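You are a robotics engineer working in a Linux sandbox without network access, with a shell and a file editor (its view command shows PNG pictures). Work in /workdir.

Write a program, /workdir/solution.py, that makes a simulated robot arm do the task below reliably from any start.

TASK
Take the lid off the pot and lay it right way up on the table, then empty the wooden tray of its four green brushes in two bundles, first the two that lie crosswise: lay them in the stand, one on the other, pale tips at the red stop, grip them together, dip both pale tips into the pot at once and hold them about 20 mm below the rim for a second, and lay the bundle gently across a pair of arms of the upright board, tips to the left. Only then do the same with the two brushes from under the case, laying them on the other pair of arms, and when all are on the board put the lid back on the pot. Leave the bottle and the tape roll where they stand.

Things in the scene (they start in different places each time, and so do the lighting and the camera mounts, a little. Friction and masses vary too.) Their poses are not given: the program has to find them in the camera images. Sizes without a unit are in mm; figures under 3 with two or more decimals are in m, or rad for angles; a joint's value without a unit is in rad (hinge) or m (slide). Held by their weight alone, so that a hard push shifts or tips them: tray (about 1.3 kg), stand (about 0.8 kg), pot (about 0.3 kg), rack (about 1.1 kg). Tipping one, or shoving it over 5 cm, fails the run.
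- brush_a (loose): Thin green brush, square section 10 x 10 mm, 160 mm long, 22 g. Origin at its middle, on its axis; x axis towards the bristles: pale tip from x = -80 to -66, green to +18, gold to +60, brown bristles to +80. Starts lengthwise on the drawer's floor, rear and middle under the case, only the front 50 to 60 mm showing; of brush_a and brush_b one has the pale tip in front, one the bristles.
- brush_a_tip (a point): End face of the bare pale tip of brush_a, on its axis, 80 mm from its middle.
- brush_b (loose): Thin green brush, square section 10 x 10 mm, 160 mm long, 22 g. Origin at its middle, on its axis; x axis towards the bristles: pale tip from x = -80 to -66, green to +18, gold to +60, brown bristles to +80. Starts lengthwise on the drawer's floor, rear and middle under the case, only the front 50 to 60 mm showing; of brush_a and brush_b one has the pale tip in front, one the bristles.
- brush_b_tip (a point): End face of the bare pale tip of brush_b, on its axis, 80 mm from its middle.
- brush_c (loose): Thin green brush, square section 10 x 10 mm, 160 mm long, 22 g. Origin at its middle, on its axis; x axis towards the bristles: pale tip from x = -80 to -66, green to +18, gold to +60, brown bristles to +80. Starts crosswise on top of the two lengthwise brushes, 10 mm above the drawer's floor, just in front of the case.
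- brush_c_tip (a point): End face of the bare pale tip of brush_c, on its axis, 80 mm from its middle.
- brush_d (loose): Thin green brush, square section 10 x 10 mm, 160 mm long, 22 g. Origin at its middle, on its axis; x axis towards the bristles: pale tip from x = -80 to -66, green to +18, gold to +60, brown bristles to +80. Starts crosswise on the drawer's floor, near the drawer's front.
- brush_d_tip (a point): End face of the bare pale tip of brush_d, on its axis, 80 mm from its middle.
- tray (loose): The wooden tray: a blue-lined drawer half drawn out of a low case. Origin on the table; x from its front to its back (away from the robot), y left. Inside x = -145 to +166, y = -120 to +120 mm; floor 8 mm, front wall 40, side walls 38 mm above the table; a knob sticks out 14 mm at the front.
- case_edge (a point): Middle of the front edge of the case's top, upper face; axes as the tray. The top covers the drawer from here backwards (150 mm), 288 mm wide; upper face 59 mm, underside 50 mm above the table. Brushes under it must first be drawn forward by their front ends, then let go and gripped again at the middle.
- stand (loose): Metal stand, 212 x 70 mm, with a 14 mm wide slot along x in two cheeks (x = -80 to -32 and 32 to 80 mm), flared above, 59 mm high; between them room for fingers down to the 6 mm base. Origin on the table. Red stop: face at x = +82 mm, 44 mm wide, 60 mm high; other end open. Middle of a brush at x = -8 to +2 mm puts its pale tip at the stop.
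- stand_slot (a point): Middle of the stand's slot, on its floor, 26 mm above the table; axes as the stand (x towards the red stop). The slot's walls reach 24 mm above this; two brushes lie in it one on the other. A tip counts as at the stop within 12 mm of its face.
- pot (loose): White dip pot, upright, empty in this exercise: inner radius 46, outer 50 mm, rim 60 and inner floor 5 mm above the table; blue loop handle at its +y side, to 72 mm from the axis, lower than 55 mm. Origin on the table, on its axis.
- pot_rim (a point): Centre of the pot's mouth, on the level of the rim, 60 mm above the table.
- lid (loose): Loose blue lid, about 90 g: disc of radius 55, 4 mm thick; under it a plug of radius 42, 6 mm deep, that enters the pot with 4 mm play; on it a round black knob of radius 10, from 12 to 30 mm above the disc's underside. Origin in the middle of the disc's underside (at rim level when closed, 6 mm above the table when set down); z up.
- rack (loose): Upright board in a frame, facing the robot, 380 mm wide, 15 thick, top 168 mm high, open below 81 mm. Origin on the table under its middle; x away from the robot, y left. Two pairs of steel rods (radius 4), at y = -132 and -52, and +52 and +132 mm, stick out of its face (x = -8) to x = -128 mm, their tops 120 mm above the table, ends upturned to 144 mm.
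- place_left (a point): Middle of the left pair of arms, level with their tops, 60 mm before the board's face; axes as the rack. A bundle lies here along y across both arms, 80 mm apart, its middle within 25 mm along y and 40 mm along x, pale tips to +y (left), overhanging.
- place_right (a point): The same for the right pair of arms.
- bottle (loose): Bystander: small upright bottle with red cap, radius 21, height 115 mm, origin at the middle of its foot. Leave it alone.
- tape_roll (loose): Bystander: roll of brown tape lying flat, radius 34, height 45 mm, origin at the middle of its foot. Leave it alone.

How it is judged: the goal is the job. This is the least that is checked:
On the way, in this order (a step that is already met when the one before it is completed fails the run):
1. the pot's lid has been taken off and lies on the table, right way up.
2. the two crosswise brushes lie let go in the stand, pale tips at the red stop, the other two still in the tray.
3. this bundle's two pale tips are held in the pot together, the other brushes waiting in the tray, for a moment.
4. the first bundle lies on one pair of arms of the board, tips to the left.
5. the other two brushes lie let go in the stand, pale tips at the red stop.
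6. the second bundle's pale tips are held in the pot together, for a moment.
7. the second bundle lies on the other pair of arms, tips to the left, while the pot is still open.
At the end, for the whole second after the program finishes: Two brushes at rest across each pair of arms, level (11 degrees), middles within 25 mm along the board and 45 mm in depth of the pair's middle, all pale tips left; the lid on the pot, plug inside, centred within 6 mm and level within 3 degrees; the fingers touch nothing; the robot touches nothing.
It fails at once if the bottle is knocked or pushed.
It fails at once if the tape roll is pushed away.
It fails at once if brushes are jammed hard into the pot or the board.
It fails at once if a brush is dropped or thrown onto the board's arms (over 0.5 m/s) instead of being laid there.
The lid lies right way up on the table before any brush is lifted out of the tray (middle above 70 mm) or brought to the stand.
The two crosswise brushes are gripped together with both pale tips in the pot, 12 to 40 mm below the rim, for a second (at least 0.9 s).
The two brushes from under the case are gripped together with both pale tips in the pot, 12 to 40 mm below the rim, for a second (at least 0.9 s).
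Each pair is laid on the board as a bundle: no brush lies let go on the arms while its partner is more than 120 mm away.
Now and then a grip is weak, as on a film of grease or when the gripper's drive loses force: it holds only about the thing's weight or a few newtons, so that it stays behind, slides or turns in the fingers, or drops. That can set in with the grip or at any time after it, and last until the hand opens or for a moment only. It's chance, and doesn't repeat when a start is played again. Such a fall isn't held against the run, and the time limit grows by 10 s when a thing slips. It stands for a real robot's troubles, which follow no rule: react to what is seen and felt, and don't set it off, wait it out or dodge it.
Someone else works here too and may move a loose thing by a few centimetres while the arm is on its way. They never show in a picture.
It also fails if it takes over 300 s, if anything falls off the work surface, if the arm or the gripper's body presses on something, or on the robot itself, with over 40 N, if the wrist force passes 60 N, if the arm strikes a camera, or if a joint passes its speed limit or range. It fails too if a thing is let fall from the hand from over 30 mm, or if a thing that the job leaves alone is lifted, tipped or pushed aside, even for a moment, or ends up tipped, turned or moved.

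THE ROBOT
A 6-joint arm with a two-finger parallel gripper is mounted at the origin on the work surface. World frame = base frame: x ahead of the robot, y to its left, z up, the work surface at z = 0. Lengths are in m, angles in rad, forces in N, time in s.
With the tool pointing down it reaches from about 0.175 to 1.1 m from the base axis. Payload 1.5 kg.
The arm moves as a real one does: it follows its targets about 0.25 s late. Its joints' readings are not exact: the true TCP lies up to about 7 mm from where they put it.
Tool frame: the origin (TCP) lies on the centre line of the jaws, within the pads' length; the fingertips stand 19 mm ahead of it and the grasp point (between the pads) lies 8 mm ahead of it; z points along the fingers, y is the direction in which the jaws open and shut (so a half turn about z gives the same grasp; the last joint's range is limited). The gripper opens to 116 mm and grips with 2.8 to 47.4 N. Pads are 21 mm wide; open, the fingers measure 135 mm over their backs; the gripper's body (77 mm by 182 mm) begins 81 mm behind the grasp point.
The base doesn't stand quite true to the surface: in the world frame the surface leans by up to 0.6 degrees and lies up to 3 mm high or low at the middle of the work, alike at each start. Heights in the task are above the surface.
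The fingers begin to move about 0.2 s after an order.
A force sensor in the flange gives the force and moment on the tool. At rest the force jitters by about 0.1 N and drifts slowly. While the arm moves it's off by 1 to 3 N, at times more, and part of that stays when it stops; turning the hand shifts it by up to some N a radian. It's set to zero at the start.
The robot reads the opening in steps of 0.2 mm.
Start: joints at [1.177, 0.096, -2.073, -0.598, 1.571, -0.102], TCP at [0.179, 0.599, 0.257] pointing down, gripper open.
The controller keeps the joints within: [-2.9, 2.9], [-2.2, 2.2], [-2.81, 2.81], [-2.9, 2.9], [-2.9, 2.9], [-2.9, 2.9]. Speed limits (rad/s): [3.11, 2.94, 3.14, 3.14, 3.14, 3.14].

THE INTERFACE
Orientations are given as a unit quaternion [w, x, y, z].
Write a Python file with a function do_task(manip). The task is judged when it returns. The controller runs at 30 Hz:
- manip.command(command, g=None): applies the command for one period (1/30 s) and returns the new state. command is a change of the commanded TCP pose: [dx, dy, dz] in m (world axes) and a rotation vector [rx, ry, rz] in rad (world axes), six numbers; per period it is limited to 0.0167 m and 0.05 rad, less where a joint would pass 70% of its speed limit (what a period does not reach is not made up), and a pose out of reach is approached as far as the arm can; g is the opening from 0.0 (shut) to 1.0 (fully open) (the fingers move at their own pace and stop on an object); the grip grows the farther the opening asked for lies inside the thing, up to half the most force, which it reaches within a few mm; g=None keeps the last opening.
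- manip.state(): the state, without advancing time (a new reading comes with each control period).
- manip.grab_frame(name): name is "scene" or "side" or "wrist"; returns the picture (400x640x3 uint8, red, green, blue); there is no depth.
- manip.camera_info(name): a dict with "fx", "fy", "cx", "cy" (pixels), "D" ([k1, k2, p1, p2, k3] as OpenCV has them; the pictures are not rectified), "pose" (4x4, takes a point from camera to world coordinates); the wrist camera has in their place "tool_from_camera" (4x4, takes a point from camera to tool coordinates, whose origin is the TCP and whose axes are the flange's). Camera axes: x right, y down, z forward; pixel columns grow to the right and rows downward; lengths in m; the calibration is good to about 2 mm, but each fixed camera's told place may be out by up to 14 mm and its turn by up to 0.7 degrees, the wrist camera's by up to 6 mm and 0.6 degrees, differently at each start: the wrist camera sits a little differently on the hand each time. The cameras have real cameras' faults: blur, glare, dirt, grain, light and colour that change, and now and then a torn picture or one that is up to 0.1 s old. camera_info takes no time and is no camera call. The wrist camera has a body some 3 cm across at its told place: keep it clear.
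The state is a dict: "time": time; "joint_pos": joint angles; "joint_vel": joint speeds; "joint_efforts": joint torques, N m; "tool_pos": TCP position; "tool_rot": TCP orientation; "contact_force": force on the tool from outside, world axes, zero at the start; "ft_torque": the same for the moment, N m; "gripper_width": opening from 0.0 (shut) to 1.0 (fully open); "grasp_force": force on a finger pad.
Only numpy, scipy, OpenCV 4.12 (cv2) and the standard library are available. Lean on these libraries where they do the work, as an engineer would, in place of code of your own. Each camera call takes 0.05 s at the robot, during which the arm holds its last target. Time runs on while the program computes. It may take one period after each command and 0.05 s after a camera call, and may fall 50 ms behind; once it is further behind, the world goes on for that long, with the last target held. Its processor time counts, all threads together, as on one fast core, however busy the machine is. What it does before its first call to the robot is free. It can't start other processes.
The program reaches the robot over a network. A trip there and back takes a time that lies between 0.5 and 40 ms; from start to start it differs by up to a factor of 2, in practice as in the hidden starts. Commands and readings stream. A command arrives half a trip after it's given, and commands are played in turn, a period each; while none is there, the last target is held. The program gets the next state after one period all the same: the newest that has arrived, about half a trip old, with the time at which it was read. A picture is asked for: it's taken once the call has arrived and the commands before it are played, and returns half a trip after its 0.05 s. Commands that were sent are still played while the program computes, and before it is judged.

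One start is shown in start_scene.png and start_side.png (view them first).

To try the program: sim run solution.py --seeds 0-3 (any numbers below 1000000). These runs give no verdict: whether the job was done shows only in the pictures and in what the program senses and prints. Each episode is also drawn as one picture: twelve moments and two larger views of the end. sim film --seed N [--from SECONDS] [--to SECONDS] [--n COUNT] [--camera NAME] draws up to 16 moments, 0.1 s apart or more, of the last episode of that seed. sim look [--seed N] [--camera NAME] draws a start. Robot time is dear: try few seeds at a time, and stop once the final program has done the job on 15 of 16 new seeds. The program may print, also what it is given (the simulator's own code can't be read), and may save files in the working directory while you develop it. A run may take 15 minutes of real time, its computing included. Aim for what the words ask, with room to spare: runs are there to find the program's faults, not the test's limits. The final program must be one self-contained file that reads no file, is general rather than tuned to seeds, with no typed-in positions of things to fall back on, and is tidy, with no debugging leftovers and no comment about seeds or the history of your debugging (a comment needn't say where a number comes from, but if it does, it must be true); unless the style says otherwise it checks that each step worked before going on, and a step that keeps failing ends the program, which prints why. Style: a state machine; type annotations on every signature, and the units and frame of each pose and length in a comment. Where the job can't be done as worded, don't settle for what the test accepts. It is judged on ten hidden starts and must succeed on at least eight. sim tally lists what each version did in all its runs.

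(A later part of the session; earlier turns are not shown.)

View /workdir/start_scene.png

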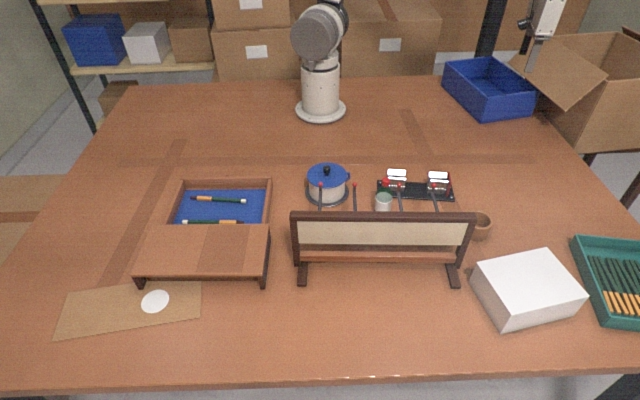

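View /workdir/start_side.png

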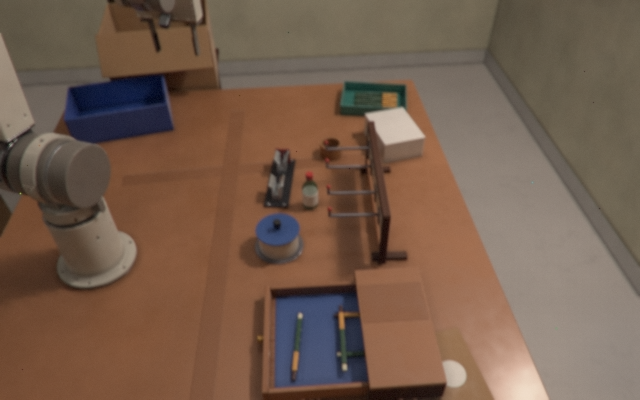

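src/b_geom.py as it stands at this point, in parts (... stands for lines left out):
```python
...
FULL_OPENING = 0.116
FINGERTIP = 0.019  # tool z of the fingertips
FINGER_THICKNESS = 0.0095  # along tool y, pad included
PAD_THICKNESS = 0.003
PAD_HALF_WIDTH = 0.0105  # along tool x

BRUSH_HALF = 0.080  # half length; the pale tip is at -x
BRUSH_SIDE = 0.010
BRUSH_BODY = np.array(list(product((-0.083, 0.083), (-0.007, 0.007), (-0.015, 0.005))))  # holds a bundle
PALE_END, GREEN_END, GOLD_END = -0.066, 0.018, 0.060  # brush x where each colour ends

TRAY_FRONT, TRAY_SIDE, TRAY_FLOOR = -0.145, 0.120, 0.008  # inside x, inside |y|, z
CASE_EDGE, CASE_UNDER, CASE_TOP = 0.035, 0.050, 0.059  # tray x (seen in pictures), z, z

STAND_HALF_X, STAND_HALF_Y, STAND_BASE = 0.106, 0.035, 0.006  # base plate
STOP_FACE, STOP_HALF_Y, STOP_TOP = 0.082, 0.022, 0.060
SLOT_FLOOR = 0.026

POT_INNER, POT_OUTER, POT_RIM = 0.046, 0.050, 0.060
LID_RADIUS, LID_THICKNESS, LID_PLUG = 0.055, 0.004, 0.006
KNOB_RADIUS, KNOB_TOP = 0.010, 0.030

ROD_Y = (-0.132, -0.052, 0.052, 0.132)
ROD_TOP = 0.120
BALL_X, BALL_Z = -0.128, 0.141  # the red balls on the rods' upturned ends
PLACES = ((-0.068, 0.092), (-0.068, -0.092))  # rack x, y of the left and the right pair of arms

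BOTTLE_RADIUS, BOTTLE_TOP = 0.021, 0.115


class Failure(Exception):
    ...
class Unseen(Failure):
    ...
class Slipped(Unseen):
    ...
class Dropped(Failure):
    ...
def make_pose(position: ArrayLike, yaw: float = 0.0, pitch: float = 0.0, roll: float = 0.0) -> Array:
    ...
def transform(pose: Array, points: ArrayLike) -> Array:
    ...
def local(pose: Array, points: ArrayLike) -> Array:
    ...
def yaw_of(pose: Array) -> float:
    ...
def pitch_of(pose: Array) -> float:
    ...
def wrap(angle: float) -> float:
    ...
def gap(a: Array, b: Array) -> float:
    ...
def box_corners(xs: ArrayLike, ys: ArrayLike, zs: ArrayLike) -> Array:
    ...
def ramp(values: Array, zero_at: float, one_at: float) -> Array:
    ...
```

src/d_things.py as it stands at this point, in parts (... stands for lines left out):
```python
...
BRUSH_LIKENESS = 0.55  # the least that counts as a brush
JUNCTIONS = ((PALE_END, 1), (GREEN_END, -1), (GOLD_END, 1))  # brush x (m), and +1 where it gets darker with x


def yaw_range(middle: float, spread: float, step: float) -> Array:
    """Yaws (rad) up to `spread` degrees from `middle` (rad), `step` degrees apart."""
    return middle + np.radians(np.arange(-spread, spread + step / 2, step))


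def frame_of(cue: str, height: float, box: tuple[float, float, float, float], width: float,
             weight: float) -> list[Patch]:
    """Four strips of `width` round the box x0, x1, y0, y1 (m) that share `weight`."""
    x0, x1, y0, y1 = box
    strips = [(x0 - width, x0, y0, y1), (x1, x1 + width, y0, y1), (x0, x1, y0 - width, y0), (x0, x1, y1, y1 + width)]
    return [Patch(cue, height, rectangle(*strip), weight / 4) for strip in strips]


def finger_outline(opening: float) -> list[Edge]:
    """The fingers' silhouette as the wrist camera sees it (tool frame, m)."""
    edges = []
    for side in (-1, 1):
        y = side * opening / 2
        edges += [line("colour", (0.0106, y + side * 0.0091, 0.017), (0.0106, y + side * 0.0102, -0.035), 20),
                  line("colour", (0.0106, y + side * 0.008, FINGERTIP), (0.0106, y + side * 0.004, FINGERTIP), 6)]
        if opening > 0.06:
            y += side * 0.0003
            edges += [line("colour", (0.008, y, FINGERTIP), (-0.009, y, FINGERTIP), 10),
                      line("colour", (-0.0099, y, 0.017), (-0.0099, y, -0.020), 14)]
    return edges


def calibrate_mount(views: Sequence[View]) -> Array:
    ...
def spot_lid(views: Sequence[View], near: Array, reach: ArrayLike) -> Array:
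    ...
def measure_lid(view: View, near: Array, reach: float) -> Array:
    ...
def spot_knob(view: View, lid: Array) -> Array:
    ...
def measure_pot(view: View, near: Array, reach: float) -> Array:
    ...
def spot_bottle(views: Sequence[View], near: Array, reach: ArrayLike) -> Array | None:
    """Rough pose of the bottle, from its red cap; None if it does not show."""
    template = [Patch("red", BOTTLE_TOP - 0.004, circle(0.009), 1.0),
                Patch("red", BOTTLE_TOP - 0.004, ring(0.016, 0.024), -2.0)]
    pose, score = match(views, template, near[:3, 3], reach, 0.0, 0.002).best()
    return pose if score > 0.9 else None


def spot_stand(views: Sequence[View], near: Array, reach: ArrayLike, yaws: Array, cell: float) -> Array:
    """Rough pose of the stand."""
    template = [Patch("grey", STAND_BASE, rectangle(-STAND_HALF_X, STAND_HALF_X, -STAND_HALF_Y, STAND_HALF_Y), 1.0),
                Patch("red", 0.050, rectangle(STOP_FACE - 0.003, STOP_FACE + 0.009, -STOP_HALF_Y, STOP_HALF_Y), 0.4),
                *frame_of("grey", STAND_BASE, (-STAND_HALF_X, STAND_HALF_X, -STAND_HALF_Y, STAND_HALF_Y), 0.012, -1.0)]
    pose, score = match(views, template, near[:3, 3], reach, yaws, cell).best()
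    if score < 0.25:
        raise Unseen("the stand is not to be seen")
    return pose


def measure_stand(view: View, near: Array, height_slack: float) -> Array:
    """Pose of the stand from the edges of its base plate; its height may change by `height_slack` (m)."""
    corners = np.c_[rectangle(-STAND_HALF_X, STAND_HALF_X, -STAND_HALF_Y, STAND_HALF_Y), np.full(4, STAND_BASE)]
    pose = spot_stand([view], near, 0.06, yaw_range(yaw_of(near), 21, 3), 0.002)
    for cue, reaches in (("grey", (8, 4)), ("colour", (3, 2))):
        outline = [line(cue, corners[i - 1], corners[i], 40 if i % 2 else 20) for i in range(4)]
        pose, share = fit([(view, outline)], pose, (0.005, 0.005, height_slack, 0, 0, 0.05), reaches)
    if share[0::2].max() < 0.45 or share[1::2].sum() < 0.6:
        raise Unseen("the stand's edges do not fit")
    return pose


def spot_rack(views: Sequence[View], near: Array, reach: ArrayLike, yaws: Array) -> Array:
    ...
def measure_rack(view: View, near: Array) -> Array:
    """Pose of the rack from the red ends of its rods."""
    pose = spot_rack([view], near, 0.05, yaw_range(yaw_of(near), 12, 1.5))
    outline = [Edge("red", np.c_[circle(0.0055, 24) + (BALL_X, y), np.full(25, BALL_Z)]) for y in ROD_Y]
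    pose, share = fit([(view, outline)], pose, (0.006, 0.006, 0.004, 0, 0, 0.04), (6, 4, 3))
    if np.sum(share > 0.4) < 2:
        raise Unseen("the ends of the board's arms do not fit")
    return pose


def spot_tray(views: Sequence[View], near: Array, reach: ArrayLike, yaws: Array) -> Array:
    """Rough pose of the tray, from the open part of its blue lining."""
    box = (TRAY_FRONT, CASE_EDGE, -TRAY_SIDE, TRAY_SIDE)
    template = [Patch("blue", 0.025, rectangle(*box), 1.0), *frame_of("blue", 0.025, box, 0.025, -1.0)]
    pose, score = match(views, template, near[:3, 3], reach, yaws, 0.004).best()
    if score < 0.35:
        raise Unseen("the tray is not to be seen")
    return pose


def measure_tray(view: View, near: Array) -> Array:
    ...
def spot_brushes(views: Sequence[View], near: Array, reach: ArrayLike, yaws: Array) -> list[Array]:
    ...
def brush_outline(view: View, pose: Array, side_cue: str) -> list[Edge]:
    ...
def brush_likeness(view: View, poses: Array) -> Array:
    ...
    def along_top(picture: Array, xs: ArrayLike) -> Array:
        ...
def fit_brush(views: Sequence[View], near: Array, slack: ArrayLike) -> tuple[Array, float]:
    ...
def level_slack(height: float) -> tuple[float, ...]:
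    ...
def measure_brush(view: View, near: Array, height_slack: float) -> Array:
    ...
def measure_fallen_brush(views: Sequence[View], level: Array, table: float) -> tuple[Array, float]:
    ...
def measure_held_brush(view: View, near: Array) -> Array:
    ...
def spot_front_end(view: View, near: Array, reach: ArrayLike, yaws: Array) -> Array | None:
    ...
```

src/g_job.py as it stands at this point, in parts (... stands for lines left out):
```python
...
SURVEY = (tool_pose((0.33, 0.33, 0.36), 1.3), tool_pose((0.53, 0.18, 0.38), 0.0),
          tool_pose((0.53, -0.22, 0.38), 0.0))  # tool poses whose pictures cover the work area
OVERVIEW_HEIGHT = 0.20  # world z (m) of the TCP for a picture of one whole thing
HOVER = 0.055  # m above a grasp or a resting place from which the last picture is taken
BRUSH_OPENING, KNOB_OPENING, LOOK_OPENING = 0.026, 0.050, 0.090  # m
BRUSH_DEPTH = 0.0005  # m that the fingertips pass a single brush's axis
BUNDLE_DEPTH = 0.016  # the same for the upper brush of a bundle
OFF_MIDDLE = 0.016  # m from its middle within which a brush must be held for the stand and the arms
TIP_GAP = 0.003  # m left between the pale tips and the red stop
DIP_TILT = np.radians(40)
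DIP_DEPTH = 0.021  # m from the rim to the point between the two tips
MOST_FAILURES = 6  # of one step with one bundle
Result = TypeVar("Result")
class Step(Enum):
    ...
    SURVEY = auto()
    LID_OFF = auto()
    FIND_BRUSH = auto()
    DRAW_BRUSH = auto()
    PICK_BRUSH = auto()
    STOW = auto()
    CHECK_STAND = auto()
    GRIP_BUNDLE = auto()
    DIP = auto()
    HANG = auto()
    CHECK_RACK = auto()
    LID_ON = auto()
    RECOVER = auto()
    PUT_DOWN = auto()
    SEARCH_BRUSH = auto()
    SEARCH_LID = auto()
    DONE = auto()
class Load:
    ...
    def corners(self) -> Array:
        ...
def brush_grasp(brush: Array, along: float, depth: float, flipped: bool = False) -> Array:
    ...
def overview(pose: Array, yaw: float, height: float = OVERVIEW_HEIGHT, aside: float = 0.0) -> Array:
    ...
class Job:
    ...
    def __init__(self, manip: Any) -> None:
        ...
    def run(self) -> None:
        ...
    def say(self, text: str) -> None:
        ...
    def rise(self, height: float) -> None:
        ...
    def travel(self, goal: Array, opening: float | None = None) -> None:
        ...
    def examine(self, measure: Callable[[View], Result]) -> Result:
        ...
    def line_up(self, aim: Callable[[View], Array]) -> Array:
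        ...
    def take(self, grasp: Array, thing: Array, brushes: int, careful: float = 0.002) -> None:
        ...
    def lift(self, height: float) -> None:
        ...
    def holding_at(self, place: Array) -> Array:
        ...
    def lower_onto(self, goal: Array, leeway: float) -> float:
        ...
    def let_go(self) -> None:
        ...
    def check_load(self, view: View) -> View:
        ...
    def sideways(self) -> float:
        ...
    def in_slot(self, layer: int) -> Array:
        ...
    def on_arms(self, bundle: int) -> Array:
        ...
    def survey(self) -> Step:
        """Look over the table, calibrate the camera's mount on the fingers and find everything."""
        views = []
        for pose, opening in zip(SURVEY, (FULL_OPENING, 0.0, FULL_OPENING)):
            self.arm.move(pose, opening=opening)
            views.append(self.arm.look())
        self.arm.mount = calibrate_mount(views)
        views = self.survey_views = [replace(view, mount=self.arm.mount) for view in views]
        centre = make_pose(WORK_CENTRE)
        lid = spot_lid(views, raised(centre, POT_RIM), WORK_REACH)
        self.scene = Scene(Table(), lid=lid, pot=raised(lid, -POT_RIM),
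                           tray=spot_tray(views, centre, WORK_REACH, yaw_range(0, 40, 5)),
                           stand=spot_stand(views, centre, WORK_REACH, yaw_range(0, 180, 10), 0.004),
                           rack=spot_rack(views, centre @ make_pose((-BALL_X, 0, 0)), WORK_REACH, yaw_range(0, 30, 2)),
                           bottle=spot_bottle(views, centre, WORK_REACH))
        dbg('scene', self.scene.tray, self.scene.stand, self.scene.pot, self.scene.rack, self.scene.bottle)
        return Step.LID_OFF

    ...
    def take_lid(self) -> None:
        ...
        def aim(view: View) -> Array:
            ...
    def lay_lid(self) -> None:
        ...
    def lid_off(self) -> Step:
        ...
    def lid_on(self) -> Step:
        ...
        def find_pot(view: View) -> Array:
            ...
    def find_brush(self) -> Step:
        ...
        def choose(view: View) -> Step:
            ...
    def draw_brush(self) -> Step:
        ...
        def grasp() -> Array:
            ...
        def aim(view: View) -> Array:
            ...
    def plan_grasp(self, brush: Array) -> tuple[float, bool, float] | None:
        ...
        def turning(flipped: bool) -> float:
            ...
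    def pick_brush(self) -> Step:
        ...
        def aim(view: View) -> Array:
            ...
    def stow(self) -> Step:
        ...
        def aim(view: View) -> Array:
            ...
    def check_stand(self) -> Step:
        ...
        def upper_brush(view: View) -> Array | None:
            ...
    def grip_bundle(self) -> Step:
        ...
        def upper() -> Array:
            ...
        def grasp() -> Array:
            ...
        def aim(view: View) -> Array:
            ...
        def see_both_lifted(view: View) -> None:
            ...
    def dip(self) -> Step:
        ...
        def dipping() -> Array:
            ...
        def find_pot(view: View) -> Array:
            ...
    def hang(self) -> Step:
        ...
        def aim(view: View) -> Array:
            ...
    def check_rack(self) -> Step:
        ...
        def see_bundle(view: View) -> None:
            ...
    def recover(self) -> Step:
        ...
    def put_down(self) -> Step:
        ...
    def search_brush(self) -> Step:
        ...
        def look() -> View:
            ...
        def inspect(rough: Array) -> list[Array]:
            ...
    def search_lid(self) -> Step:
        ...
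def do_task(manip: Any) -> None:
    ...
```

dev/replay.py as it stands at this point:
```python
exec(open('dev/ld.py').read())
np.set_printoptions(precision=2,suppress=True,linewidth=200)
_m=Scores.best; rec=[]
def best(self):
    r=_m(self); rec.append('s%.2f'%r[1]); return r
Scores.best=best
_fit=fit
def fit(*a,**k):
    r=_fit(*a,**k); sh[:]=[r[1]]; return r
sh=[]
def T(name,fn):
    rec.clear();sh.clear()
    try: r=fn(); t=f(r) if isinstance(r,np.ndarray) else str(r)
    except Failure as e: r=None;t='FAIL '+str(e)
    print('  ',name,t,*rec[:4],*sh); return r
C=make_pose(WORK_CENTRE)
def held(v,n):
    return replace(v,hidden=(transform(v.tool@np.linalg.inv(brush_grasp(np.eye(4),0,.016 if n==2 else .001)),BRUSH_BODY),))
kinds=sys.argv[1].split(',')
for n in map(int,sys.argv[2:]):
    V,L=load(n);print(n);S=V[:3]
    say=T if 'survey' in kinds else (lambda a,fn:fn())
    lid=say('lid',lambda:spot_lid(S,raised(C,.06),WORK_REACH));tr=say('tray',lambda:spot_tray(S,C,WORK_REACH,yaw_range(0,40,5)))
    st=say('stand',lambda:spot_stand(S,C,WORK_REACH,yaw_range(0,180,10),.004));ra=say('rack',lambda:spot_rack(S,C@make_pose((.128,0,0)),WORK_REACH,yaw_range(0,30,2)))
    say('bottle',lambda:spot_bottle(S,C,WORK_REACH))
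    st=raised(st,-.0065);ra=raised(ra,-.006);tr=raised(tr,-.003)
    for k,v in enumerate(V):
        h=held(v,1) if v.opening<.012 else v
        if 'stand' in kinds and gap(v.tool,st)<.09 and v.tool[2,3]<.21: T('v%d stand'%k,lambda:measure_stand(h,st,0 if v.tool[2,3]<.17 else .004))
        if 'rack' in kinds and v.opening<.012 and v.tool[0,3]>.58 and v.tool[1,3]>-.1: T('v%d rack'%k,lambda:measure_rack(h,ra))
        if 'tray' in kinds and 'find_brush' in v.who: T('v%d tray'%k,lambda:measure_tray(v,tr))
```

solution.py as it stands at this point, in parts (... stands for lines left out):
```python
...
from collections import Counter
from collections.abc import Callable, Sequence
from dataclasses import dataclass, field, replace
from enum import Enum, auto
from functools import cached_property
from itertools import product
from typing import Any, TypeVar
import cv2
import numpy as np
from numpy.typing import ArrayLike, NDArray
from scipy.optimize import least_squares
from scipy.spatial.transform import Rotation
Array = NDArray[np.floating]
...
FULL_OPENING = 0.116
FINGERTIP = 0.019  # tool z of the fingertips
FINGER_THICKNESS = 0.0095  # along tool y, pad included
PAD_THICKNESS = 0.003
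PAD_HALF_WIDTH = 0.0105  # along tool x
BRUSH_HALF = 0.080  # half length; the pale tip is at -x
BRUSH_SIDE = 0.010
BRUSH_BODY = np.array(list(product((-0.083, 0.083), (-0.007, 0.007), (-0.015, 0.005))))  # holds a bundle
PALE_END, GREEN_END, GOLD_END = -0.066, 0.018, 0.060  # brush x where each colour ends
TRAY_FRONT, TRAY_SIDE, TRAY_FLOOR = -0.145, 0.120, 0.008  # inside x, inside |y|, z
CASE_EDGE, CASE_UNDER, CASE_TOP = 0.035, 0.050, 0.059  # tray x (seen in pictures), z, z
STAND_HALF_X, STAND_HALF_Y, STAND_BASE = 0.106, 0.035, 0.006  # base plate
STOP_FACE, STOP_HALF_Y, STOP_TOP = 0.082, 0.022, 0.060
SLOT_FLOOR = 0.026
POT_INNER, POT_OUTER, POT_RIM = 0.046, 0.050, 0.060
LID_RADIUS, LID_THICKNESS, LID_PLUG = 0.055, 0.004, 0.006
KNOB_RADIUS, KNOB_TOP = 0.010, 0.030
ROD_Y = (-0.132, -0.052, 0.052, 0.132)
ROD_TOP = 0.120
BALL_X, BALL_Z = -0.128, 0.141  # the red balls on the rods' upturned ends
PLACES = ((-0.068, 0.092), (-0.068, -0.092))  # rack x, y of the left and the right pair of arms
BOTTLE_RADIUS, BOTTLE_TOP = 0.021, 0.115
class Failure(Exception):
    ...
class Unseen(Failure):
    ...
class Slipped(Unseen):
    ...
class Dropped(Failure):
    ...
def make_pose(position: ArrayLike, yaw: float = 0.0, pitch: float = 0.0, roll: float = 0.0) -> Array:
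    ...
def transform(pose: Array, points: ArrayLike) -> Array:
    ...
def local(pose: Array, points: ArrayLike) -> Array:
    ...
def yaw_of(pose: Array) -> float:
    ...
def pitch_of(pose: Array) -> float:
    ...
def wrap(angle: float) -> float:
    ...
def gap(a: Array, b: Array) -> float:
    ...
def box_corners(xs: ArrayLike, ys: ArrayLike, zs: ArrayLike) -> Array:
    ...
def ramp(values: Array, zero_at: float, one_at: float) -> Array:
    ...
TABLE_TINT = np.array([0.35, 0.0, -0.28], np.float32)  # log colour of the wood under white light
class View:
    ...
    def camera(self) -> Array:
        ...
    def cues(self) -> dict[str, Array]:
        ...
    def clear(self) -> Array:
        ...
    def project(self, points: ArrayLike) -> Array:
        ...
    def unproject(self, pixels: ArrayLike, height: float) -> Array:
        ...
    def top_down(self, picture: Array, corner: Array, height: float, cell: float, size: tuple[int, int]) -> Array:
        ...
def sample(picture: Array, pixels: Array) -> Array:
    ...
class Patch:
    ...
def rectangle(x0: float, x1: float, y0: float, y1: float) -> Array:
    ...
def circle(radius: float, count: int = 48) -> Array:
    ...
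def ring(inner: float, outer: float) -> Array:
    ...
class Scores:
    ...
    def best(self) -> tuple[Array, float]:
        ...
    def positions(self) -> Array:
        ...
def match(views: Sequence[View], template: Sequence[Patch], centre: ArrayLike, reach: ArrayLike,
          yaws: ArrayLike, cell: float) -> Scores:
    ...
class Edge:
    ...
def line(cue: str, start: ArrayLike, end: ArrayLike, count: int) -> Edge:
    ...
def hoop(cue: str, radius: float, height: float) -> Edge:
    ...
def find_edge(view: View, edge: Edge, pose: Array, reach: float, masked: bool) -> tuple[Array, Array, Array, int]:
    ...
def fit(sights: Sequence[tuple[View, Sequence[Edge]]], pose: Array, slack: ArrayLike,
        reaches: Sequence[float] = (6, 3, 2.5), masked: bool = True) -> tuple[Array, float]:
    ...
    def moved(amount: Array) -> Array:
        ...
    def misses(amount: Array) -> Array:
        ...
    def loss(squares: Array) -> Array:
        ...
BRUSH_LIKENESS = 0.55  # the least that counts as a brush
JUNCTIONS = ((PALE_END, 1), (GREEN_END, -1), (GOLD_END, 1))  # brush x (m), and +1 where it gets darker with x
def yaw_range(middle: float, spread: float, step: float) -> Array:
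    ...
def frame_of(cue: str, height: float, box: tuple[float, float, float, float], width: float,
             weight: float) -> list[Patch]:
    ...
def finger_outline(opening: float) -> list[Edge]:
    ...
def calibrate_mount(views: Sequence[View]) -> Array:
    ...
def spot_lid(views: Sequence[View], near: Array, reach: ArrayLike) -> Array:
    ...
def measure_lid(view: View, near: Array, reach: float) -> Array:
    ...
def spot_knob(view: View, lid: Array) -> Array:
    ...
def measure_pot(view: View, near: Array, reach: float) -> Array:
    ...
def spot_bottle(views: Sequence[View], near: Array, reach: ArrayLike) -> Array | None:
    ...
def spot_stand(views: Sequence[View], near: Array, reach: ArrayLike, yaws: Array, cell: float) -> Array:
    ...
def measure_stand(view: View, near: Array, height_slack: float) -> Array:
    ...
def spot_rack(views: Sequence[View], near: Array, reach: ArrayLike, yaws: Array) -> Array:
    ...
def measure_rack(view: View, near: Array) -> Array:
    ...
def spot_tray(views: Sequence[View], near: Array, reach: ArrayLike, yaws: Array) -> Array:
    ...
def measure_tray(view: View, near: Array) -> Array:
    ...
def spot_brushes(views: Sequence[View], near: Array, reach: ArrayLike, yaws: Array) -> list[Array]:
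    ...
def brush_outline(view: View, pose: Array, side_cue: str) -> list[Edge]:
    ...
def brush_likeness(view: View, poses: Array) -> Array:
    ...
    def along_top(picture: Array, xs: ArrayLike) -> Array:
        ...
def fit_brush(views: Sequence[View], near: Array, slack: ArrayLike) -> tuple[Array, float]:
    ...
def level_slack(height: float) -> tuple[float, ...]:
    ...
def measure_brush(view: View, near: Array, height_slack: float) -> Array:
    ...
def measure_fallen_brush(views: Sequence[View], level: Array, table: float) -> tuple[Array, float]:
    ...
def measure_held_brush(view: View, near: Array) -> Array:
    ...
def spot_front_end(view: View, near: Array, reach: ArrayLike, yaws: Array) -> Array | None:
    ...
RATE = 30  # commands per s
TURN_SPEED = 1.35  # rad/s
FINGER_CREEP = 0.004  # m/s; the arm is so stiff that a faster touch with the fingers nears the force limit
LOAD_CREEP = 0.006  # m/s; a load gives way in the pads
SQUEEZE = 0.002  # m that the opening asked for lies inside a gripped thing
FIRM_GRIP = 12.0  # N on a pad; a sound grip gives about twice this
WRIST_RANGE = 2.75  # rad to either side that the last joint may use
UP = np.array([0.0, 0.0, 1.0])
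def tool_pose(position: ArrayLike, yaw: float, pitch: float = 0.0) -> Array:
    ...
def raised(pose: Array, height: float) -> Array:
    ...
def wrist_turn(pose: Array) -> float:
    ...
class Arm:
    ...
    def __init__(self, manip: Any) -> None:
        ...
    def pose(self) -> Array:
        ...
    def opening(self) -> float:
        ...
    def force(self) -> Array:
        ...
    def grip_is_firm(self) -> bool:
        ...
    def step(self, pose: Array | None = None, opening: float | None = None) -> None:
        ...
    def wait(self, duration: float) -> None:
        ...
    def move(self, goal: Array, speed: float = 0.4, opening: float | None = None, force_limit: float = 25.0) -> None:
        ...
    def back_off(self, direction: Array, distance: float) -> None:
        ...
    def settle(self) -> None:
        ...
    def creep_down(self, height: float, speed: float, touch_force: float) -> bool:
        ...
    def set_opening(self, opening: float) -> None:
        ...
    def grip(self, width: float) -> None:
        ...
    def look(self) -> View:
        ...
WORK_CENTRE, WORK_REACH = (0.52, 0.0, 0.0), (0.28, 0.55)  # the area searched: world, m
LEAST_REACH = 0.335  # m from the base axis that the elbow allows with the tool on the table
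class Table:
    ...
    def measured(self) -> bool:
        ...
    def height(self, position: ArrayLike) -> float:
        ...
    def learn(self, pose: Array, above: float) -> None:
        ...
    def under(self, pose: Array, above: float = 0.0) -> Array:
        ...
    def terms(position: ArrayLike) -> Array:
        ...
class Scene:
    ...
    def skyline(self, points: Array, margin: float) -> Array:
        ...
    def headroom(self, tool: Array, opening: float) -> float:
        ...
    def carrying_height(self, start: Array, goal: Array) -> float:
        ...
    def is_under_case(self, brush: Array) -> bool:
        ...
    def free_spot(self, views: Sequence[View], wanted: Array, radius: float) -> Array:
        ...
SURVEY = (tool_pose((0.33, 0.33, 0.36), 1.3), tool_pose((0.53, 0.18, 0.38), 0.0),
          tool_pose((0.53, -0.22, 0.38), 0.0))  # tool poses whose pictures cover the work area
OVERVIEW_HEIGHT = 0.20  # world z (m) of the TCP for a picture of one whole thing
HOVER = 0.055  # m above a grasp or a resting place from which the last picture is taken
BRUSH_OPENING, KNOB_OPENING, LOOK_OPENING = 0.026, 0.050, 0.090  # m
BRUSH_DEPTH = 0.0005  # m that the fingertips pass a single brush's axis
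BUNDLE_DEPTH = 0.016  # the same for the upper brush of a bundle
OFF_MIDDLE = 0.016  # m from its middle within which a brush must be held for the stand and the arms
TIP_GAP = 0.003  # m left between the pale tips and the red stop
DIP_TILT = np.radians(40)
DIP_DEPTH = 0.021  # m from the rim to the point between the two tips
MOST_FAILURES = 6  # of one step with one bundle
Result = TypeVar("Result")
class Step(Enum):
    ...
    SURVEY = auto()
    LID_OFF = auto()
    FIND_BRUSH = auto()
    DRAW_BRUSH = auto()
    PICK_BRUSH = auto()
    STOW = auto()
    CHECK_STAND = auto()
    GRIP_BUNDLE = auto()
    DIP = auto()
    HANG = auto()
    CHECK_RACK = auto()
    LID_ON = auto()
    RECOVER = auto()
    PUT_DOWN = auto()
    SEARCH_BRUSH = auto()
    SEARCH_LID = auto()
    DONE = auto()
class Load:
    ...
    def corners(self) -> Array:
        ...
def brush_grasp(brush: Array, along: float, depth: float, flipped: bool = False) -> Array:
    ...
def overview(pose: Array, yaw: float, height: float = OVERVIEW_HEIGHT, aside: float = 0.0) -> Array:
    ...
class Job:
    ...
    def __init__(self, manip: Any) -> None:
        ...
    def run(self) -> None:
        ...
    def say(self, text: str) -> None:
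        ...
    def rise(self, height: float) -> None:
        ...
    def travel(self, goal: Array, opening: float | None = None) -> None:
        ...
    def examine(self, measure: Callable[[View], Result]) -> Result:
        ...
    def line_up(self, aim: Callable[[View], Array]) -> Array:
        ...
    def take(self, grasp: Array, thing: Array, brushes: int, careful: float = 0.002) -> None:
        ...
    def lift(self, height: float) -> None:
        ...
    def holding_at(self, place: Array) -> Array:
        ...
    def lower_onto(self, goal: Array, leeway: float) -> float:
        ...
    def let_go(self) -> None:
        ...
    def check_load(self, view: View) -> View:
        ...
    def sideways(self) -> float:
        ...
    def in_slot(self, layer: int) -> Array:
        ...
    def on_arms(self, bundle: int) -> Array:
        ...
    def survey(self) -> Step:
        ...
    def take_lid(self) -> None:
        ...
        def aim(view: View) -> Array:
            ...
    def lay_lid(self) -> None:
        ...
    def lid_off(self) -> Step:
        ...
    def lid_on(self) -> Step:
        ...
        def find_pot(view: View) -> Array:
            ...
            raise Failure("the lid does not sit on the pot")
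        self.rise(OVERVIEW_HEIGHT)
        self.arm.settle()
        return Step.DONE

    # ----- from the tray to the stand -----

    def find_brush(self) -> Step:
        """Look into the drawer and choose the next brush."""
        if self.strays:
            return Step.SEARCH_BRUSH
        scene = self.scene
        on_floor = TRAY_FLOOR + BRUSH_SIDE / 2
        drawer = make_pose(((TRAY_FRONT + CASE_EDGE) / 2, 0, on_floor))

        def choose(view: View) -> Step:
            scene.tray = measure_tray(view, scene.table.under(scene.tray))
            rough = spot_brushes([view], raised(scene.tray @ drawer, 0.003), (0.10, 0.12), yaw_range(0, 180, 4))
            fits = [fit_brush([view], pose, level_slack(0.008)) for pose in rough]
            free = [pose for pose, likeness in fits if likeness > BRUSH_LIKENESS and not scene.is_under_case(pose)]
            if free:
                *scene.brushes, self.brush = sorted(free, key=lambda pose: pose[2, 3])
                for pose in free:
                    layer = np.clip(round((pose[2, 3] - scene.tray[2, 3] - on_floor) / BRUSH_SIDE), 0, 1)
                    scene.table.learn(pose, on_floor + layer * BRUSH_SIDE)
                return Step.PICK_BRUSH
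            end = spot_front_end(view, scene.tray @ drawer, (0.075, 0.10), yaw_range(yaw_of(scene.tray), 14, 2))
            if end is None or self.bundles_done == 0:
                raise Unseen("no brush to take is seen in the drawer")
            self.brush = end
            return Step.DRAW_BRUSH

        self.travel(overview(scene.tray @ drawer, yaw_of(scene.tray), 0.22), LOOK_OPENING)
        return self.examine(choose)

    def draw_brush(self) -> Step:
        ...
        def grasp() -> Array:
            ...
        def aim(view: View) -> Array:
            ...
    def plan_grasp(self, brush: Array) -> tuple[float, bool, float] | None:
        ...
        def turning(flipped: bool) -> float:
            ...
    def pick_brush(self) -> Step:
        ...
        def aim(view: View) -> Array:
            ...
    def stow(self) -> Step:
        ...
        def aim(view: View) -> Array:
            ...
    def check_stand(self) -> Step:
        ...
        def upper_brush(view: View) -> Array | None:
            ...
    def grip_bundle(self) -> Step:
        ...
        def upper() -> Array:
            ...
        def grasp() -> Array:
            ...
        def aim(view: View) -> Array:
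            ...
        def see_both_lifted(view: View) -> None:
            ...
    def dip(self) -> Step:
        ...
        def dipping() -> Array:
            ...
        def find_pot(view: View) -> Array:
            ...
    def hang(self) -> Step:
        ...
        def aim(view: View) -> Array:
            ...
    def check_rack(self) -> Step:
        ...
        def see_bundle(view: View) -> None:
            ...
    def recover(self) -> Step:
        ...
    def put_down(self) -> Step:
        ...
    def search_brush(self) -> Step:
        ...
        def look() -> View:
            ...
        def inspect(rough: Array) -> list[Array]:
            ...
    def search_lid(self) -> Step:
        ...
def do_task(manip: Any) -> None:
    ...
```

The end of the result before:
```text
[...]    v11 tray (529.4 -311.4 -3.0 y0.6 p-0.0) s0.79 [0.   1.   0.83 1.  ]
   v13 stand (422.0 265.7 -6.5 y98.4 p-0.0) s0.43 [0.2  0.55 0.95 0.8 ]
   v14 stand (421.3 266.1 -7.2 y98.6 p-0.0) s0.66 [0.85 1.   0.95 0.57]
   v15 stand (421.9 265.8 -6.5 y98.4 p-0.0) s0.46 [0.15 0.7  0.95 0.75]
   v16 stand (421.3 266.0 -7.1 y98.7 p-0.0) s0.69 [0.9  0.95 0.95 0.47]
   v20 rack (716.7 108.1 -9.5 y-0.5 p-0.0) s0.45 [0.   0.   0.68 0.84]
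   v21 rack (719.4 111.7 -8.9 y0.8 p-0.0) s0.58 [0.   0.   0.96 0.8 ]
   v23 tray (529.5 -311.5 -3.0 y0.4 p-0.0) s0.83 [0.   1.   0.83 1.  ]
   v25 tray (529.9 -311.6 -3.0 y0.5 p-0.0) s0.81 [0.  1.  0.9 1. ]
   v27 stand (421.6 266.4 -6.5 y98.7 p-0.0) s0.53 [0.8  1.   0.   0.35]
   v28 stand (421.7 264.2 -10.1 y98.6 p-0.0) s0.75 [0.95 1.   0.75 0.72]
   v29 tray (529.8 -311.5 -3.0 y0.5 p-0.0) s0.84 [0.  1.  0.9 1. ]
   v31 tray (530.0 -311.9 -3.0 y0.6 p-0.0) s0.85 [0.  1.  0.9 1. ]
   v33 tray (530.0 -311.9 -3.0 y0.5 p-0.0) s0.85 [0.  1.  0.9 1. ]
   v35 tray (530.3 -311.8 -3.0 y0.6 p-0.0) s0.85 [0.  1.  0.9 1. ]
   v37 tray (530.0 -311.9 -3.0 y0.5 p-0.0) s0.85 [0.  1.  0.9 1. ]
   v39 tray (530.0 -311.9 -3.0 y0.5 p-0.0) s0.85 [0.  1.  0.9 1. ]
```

```bash
cd /workdir && python3 -c "
exec(open('dev/ld.py').read())
np.set_printoptions(precision=1,suppress=True,linewidth=200)
V,L=load(232600)
v=V[29];h=replace(v,hidden=(transform(v.tool@np.linalg.inv(brush_grasp(np.eye(4),0,.001)),BRUSH_BODY),))
print(f(spot_stand([h],make_pose((.448,.232,-.0065)),.06,yaw_range(1.57,21,3),.002)))
ims=[cue(h,('red','green','grey'))]
for n in (232600,232585,232892,232887,900402):
  V,L=load(n)
  vs=[v for v in V if 'find_brush' in v.who]
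  for v in (vs[0],vs[-1]):
    t=measure_tray(v,raised(spot_tray(V[:3],make_pose(WORK_CENTRE),WORK_REACH,yaw_range(0,40,5)),-.003))
    fr,s,fl=TRAY_FRONT,TRAY_SIDE,TRAY_FLOOR
    for c in ('blue','colour'):
      O=[line(c,(fr,.11,fl),(fr,-.11,fl),30),line(c,(fr+.01,-s,fl),(.01,-s,fl),20),line(c,(.035,-.085,.05),(.035,.085,.05),30),line(c,(.01,s,fl),(fr+.01,s,fl),20)]
      r=[]
      for i,e in enumerate(O):
        p,px,nn=find_edge(v,e,t,8 if c=='blue' else 5,True); r.append(np.median(local(t,v.unproject(px,t[2,3]+e.points[0,2]))[:,i%2])*1000)
      print(n,c,np.array(r),round(r[2]-r[0],1),round(r[3]-r[1],1),end=' | ')
    print()
  if n in (232600,232892): ims+=[v,cue(v)]
show(ims)
"
```

View /workdir/pics/t.png

```text
(452.0 218.0 -6.5 y93.0 p-0.0)
232600 blue [-150.1 -119.9   35.2  119.9] 185.3 239.8 | 232600 colour [-148.5 -119.1   36.4  118.5] 184.9 237.5 | 
232600 blue [-150.6 -119.9   35.1  119.8] 185.7 239.7 | 232600 colour [-148.4 -119.2   36.5  118.4] 184.9 237.6 | 
232585 blue [-148.2 -120.7   35.5  120.7] 183.7 241.3 | 232585 colour [-146.1 -120.    36.5  120.6] 182.6 240.6 | 
232585 blue [-147.9 -120.7   35.6  120.6] 183.5 241.3 | 232585 colour [-140.2 -120.    36.8  120.4] 177.0 240.4 | 
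232892 blue [-145.3 -119.5   35.2  114.8] 180.5 234.3 | 232892 colour [-147.8 -122.7   38.4    nan] 186.2 nan | 
232892 blue [-145.7 -119.5   35.3  114.9] 180.9 234.4 | 232892 colour [-148.  -122.6   38.4  117.6] 186.4 240.2 | 
232887 blue [-149.1 -120.1   35.3  120.1] 184.4 240.2 | 232887 colour [-148.5 -120.9   37.9  116.3] 186.4 237.2 | 
232887 blue [-149.5 -120.3   35.3  120.2] 184.7 240.5 | 232887 colour [-148.9 -121.    37.8  116.2] 186.8 237.2 | 
900402 blue [-149.3 -119.6   35.3  119.7] 184.6 239.3 | 900402 colour [-146.8 -118.6   36.6  118.9] 183.4 237.5 | 
900402 blue [-149.4 -119.7   35.2  119.6] 184.6 239.4 | 900402 colour [-147.1 -118.7   35.9  118.7] 183.0 237.3 | 
numpy/_core/fromnumeric.py:3860: RuntimeWarning: Mean of empty slice.
  return _methods._mean(a, axis=axis, dtype=dtype,
numpy/_core/_methods.py:144: RuntimeWarning: invalid value encountered in scalar divide
  ret = ret.dtype.type(ret / rcount)
```

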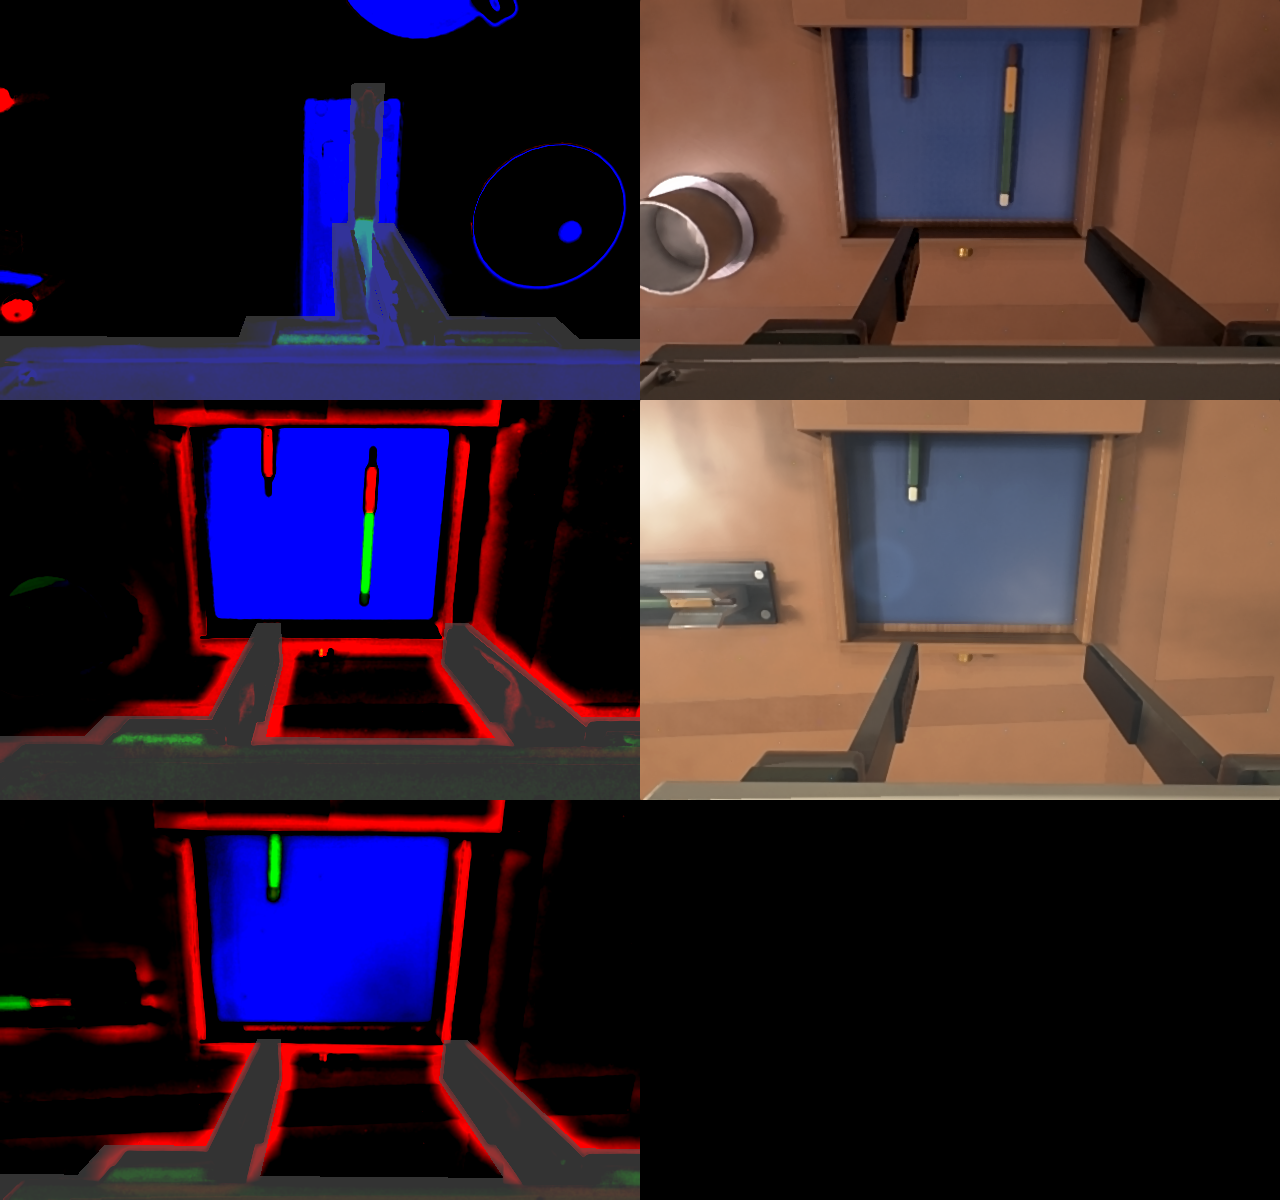

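```bash
cd /workdir && python3 - <<'EOF'
s=open('src/b_geom.py').read()
s=s.replace("CASE_TOP = 0.035,","CASE_TOP = 0.040,").replace("-0.128, 0.141","-0.128, 0.139");open('src/b_geom.py','w').write(s)
s=open('src/d_things.py').read()
a=s.index("def frame_of(");b=s.index("def finger_outline(")
s=s[:a]+'''def slab(cue: str, height: float, box: tuple[float, float, float, float], width: float) -> list[Patch]:
    """Template of the box x0, x1, y0, y1 (m), with a strip of `width` (m) inside and outside each border."""
    x0, x1, y0, y1 = box
    patches = [Patch(cue, height, rectangle(*box), 0.4)]
    for out, weight in ((width, -0.25), (-width, 0.15)):
        strips = [(x0 - out, x0, y0, y1), (x1, x1 + out, y0, y1), (x0, x1, y0 - out, y0), (x0, x1, y1, y1 + out)]
        patches += [Patch(cue, height, rectangle(*strip), weight) for strip in strips]
    return patches


'''+s[b:]
a=s.index('    template = [Patch("grey", STAND_BASE');b=s.index("    pose, score = match(views, template, near[:3, 3], reach, yaws, cell)")
s=s[:a]+'''    template = slab("grey", STAND_BASE, (-STAND_HALF_X, STAND_HALF_X, -STAND_HALF_Y, STAND_HALF_Y), 0.012)
    if cell > 0.003:
        template.append(Patch("red", 0.050, rectangle(STOP_FACE - 0.003, STOP_FACE + 0.009, -STOP_HALF_Y, STOP_HALF_Y), 0.4))
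'''+s[b:]
s=s.replace('''    box = (TRAY_FRONT, CASE_EDGE, -TRAY_SIDE, TRAY_SIDE)
    template = [Patch("blue", 0.025, rectangle(*box), 1.0), *frame_of("blue", 0.025, box, 0.025, -1.0)]
''','''    template = slab("blue", 0.025, (TRAY_FRONT, CASE_EDGE, -TRAY_SIDE, TRAY_SIDE), 0.025)
''')
# split rough search over all headings from the local one
a=s.index("def spot_stand(");b=s.index("def measure_stand(")
s=s[:a]+'''def stand_plate() -> list[Patch]:
    """Template of the stand's base plate."""
    return slab("grey", STAND_BASE, (-STAND_HALF_X, STAND_HALF_X, -STAND_HALF_Y, STAND_HALF_Y), 0.012)


def spot_stand(views: Sequence[View], near: Array, reach: ArrayLike) -> Array:
    """Rough pose of the stand; the red stop tells which way round it is."""
    stop = Patch("red", 0.050, rectangle(STOP_FACE - 0.003, STOP_FACE + 0.009, -STOP_HALF_Y, STOP_HALF_Y), 0.4)
    pose, score = match(views, [*stand_plate(), stop], near[:3, 3], reach, yaw_range(0, 180, 5), 0.004).best()
    if score < 0.2:
        raise Unseen("the stand is not to be seen")
    return pose


'''+s[b:]
s=s.replace("pose = spot_stand([view], near, 0.06, yaw_range(yaw_of(near), 21, 3), 0.002)","pose, _ = match([view], stand_plate(), near[:3, 3], 0.06, yaw_range(yaw_of(near), 21, 3), 0.002).best()")
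s=s.replace('(("grey", (8, 4))','(("grey", (12, 5))')
s=s.replace('"""Pose of the rack from the red ends of its rods."""','"""Pose of the rack, at the height of `near`, from the red ends of its rods."""').replace("(0.006, 0.006, 0.004, 0, 0, 0.04), (6, 4, 3))","(0.006, 0.006, 0, 0, 0, 0.04), (6, 4, 4))").replace("circle(0.0055, 24)","circle(0.005, 24)")
s=s.replace("return pose if score > 0.9 else None","return pose if score > 0.85 else None")
open('src/d_things.py','w').write(s)
for fn in ('src/g_job.py','dev/replay.py'):
    s=open(fn).read().replace("WORK_REACH, yaw_range(0, 180, 10), 0.004)","WORK_REACH)").replace("WORK_REACH,yaw_range(0,180,10),.004)","WORK_REACH)");open(fn,'w').write(s)
EOF
python3 dev/replay.py survey,stand,rack,tray 232600 232585 232892 232887 900402 | awk '!/tray/ || c++%3==0' | grep -v -E "v(2[4-9]|3[0-9]) rack"
```

```text
232600
   lid (422.0 24.0 60.0 y0.0 p-0.0) s0.96
   tray (564.0 -284.0 0.0 y-5.0 p0.0) s0.68
   stand (448.0 236.0 0.0 y95.0 p-0.0) s0.33
   rack (713.9 79.5 0.0 y-2.0 p-0.0) s0.53
   bottle (618.0 354.0 0.0 y0.0 p-0.0) s1.25
   v8 stand (449.8 230.1 -6.5 y93.3 p-0.0) s0.48 [0.   0.57 0.95 0.95]
   v9 stand (449.4 230.7 -6.7 y93.3 p-0.0) s0.68 [0.8 1.  0.8 1. ]
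   v12 stand (449.8 230.2 -6.5 y93.3 p-0.0) s0.49 [0.   0.57 1.   0.97]
   v13 stand (449.5 230.8 -6.6 y93.3 p-0.0) s0.67 [0.85 1.   0.8  1.  ]
   v14 stand (449.9 230.1 -6.5 y93.3 p-0.0) s0.52 [0.2  0.7  1.   0.93]
   v15 stand (449.6 230.8 -6.2 y93.3 p-0.0) s0.68 [0.85 1.   0.8  1.  ]
   v19 rack (711.9 76.8 -6.0 y-3.3 p-0.0) s0.50 [0.   0.   0.84 0.92]
   v21 tray (565.2 -284.0 -3.0 y-3.6 p-0.0) s0.75 [0.87 1.   0.87 0.95]
   v25 stand (449.8 229.8 -6.5 y93.8 p-0.0) s0.45 [1.   0.88 0.   0.5 ]
   v26 stand (449.7 229.9 -6.5 y93.8 p-0.0) s0.44 [1.   0.75 0.   0.45]
   v27 stand (449.6 229.8 -6.5 y93.8 p-0.0) s0.43 [0.8  0.85 0.   0.42]
   v28 stand (449.7 227.8 -6.5 y93.7 p-0.0) s0.41 [0.45 0.72 0.   0.42]
   v29 stand (449.8 228.0 -6.5 y93.7 p-0.0) s0.38 [0.55 0.75 0.   0.42]
232585
   lid (430.0 250.0 60.0 y0.0 p-0.0) s0.94
   stand (456.0 8.0 0.0 y90.0 p-0.0) s0.57
   rack (729.7 86.9 0.0 y4.0 p-0.0) s0.51
   bottle (542.0 152.0 0.0 y0.0 p-0.0) s1.23
   v6 tray (572.1 -300.7 -3.0 y-6.5 p-0.0) s0.75 [1.   1.   0.83 1.  ]
   v8 stand (457.8 8.5 -6.5 y89.0 p-0.0) s0.51 [0.   0.38 1.   0.97]
   v9 stand (457.6 8.8 -6.2 y89.1 p-0.0) s0.73 [0.8  0.78 0.95 0.95]
   v12 stand (457.8 8.7 -6.5 y89.0 p-0.0) s0.51 [0.   0.5  1.   0.97]
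   v13 stand (457.7 8.9 -6.0 y89.1 p-0.0) s0.72 [0.8  0.9  0.95 0.93]
   v14 stand (457.9 8.5 -6.5 y89.0 p-0.0) s0.52 [0.05 0.6  1.   0.93]
   v15 stand (457.4 9.1 -5.9 y89.1 p-0.0) s0.74 [0.8  0.72 1.   0.85]
   v19 rack (726.3 84.1 -6.0 y3.4 p-0.0) s0.40 [0.   0.   1.   0.72]
   v20 rack (725.8 84.7 -6.0 y3.2 p-0.0) s0.38 [0.   0.   0.64 0.64]
   v21 rack (724.7 82.4 -6.0 y2.3 p-0.0) s0.34 [0.   0.   0.56 0.68]
   v22 rack (726.4 84.2 -6.0 y3.5 p-0.0) s0.39 [0.   0.   0.8  0.84]
   v23 rack (725.8 84.7 -6.0 y3.2 p-0.0) s0.38 [0.   0.   0.72 0.68]
232892
   lid (454.0 246.0 60.0 y0.0 p-0.0) s0.91
   stand (436.0 24.0 0.0 y85.0 p-0.0) s0.59
   rack (718.0 110.0 0.0 y0.0 p-0.0) s0.42
   bottle (540.0 150.0 0.0 y0.0 p-0.0) s0.90
   v6 tray (533.9 -307.8 -3.0 y-6.2 p-0.0) s0.55 [0.  1.  0.8 0. ]
   v8 stand (450.7 12.4 -6.5 y85.2 p-0.0) s0.49 [0.   0.72 0.95 0.6 ]
   v9 stand (450.5 12.8 -6.5 y85.1 p-0.0) s0.49 [0.15 0.6  0.9  1.  ]
   v10 stand (450.7 13.5 -6.0 y85.2 p-0.0) s0.72 [0.8 1.  0.8 1. ]
   v13 stand (450.7 12.7 -6.5 y85.1 p-0.0) s0.48 [0.15 0.6  0.95 1.  ]
   v14 stand (450.7 13.6 -5.8 y85.2 p-0.0) s0.70 [0.8 1.  0.8 1. ]
   v15 stand (450.7 12.6 -6.5 y85.1 p-0.0) s0.55 [0.1 0.7 1.  1. ]
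   v16 stand (450.8 13.6 -4.6 y85.2 p-0.0) s0.69 [0.7  0.97 0.8  1.  ]
   v20 rack (719.4 105.7 -6.0 y-2.0 p-0.0) s0.50 [0. 0. 1. 1.]
   v24 tray (534.2 -308.0 -3.0 y-6.3 p-0.0) s0.59 [0.   1.   0.93 0.  ]
   v26 stand (450.7 12.7 -6.5 y85.2 p-0.0) s0.50 [0.15 0.57 1.   1.  ]
   v27 stand (450.8 13.5 -6.0 y85.1 p-0.0) s0.72 [0.8 1.  0.8 1. ]
   v32 tray (534.7 -308.3 -3.0 y-6.3 p-0.0) s0.61 [0.   1.   0.93 0.  ]
   v38 tray (534.9 -308.5 -3.0 y-6.3 p-0.0) s0.61 [0.   1.   0.93 0.  ]
232887
   lid (460.0 -12.0 60.0 y0.0 p-0.0) s0.96
   stand (436.0 248.0 0.0 y100.0 p-0.0) s0.52
   rack (717.9 114.5 0.0 y2.0 p-0.0) s0.70
   bottle (538.0 154.0 0.0 y0.0 p-0.0) s1.27
   v8 stand (422.2 266.0 -6.5 y98.4 p-0.0) s0.56 [0.25 0.05 0.95 0.9 ]
   v9 stand (421.9 265.7 -6.5 y98.4 p-0.0) s0.53 [0.25 0.53 0.95 0.68]
   v10 stand (421.4 266.1 -7.2 y98.6 p-0.0) s0.72 [0.85 1.   0.9  0.5 ]
   v11 tray (524.8 -311.6 -3.0 y0.5 p-0.0) s0.74 [1.   1.   0.87 1.  ]
   v13 stand (422.0 265.7 -6.5 y98.4 p-0.0) s0.54 [0.2  0.55 0.95 0.8 ]
   v14 stand (421.3 266.1 -7.2 y98.6 p-0.0) s0.72 [0.85 1.   0.95 0.57]
   v15 stand (421.9 265.8 -6.5 y98.4 p-0.0) s0.55 [0.15 0.7  0.95 0.75]
   v16 stand (421.3 266.0 -7.1 y98.7 p-0.0) s0.73 [0.9  0.95 0.95 0.45]
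   v20 rack (718.9 110.7 -6.0 y0.4 p-0.0) s0.45 [0.   0.   0.56 1.  ]
   v21 rack (719.8 112.1 -6.0 y0.8 p-0.0) s0.58 [0. 0. 1. 1.]
   v27 stand (421.6 266.4 -6.5 y98.7 p-0.0) s0.53 [0.8  1.   0.   0.35]
   v28 stand (421.7 264.2 -10.1 y98.6 p-0.0) s0.70 [0.95 1.   0.75 0.72]
   v29 tray (525.1 -311.7 -3.0 y0.4 p-0.0) s0.77 [1.  1.  0.9 1. ]
   v35 tray (525.6 -311.9 -3.0 y0.5 p-0.0) s0.77 [1.  1.  0.9 1. ]
900402
   lid (420.0 0.0 60.0 y0.0 p-0.0) s0.74
   tray (548.0 -272.0 0.0 y5.0 p-0.0) s0.66
   stand (440.0 252.0 0.0 y100.0 p-0.0) s0.43
   rack (717.7 100.9 0.0 y4.0 p-0.0) s0.64
   bottle (606.0 360.0 0.0 y0.0 p-0.0) s1.32
   v12 stand (441.9 249.2 -6.5 y99.8 p-0.0) s0.55 [0.1  0.38 0.95 1.  ]
   v13 stand (441.6 249.3 -6.2 y99.7 p-0.0) s0.77 [0.8 0.5 0.9 1. ]
   v16 stand (441.9 248.8 -6.5 y99.7 p-0.0) s0.55 [0.25 0.33 1.   1.  ]
   v17 stand (441.7 249.1 -5.8 y99.7 p-0.0) s0.77 [0.8  0.57 0.95 0.97]
   v18 stand (442.0 248.9 -6.5 y99.8 p-0.0) s0.57 [0.15 0.35 0.95 0.78]
   v19 stand (441.3 249.5 -6.0 y99.8 p-0.0) s0.78 [0.75 0.7  0.9  0.93]
   v23 rack (716.3 100.3 -6.0 y3.8 p-0.0) s0.50 [0.   0.   0.92 1.  ]
   v25 tray (548.6 -275.1 -3.0 y5.5 p-0.0) s0.76 [1.   1.   0.83 1.  ]
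   v29 stand (443.0 248.8 -6.5 y99.4 p-0.0) s0.50 [0.7  0.68 0.15 0.55]
   v30 stand (442.8 246.8 -8.1 y99.5 p-0.0) s0.76 [0.95 0.62 0.7  1.  ]
   v33 tray (548.5 -275.2 -3.0 y5.5 p-0.0) s0.77 [1. 1. 1. 1.]
   v39 stand (441.9 249.1 -6.5 y99.7 p-0.0) s0.55 [0.15 0.33 0.95 1.  ]
   v40 stand (441.7 249.2 -6.5 y99.7 p-0.0) s0.77 [0.8 0.6 0.9 1. ]
   v41 stand (441.9 249.1 -6.5 y99.7 p-0.0) s0.57 [0.15 0.38 0.95 0.78]
   v42 stand (441.2 249.4 -6.6 y99.8 p-0.0) s0.77 [0.75 0.75 0.9  0.93]
   v46 rack (718.7 100.6 -6.0 y3.6 p-0.0) s0.55 [0.8 1.  0.  0. ]
```

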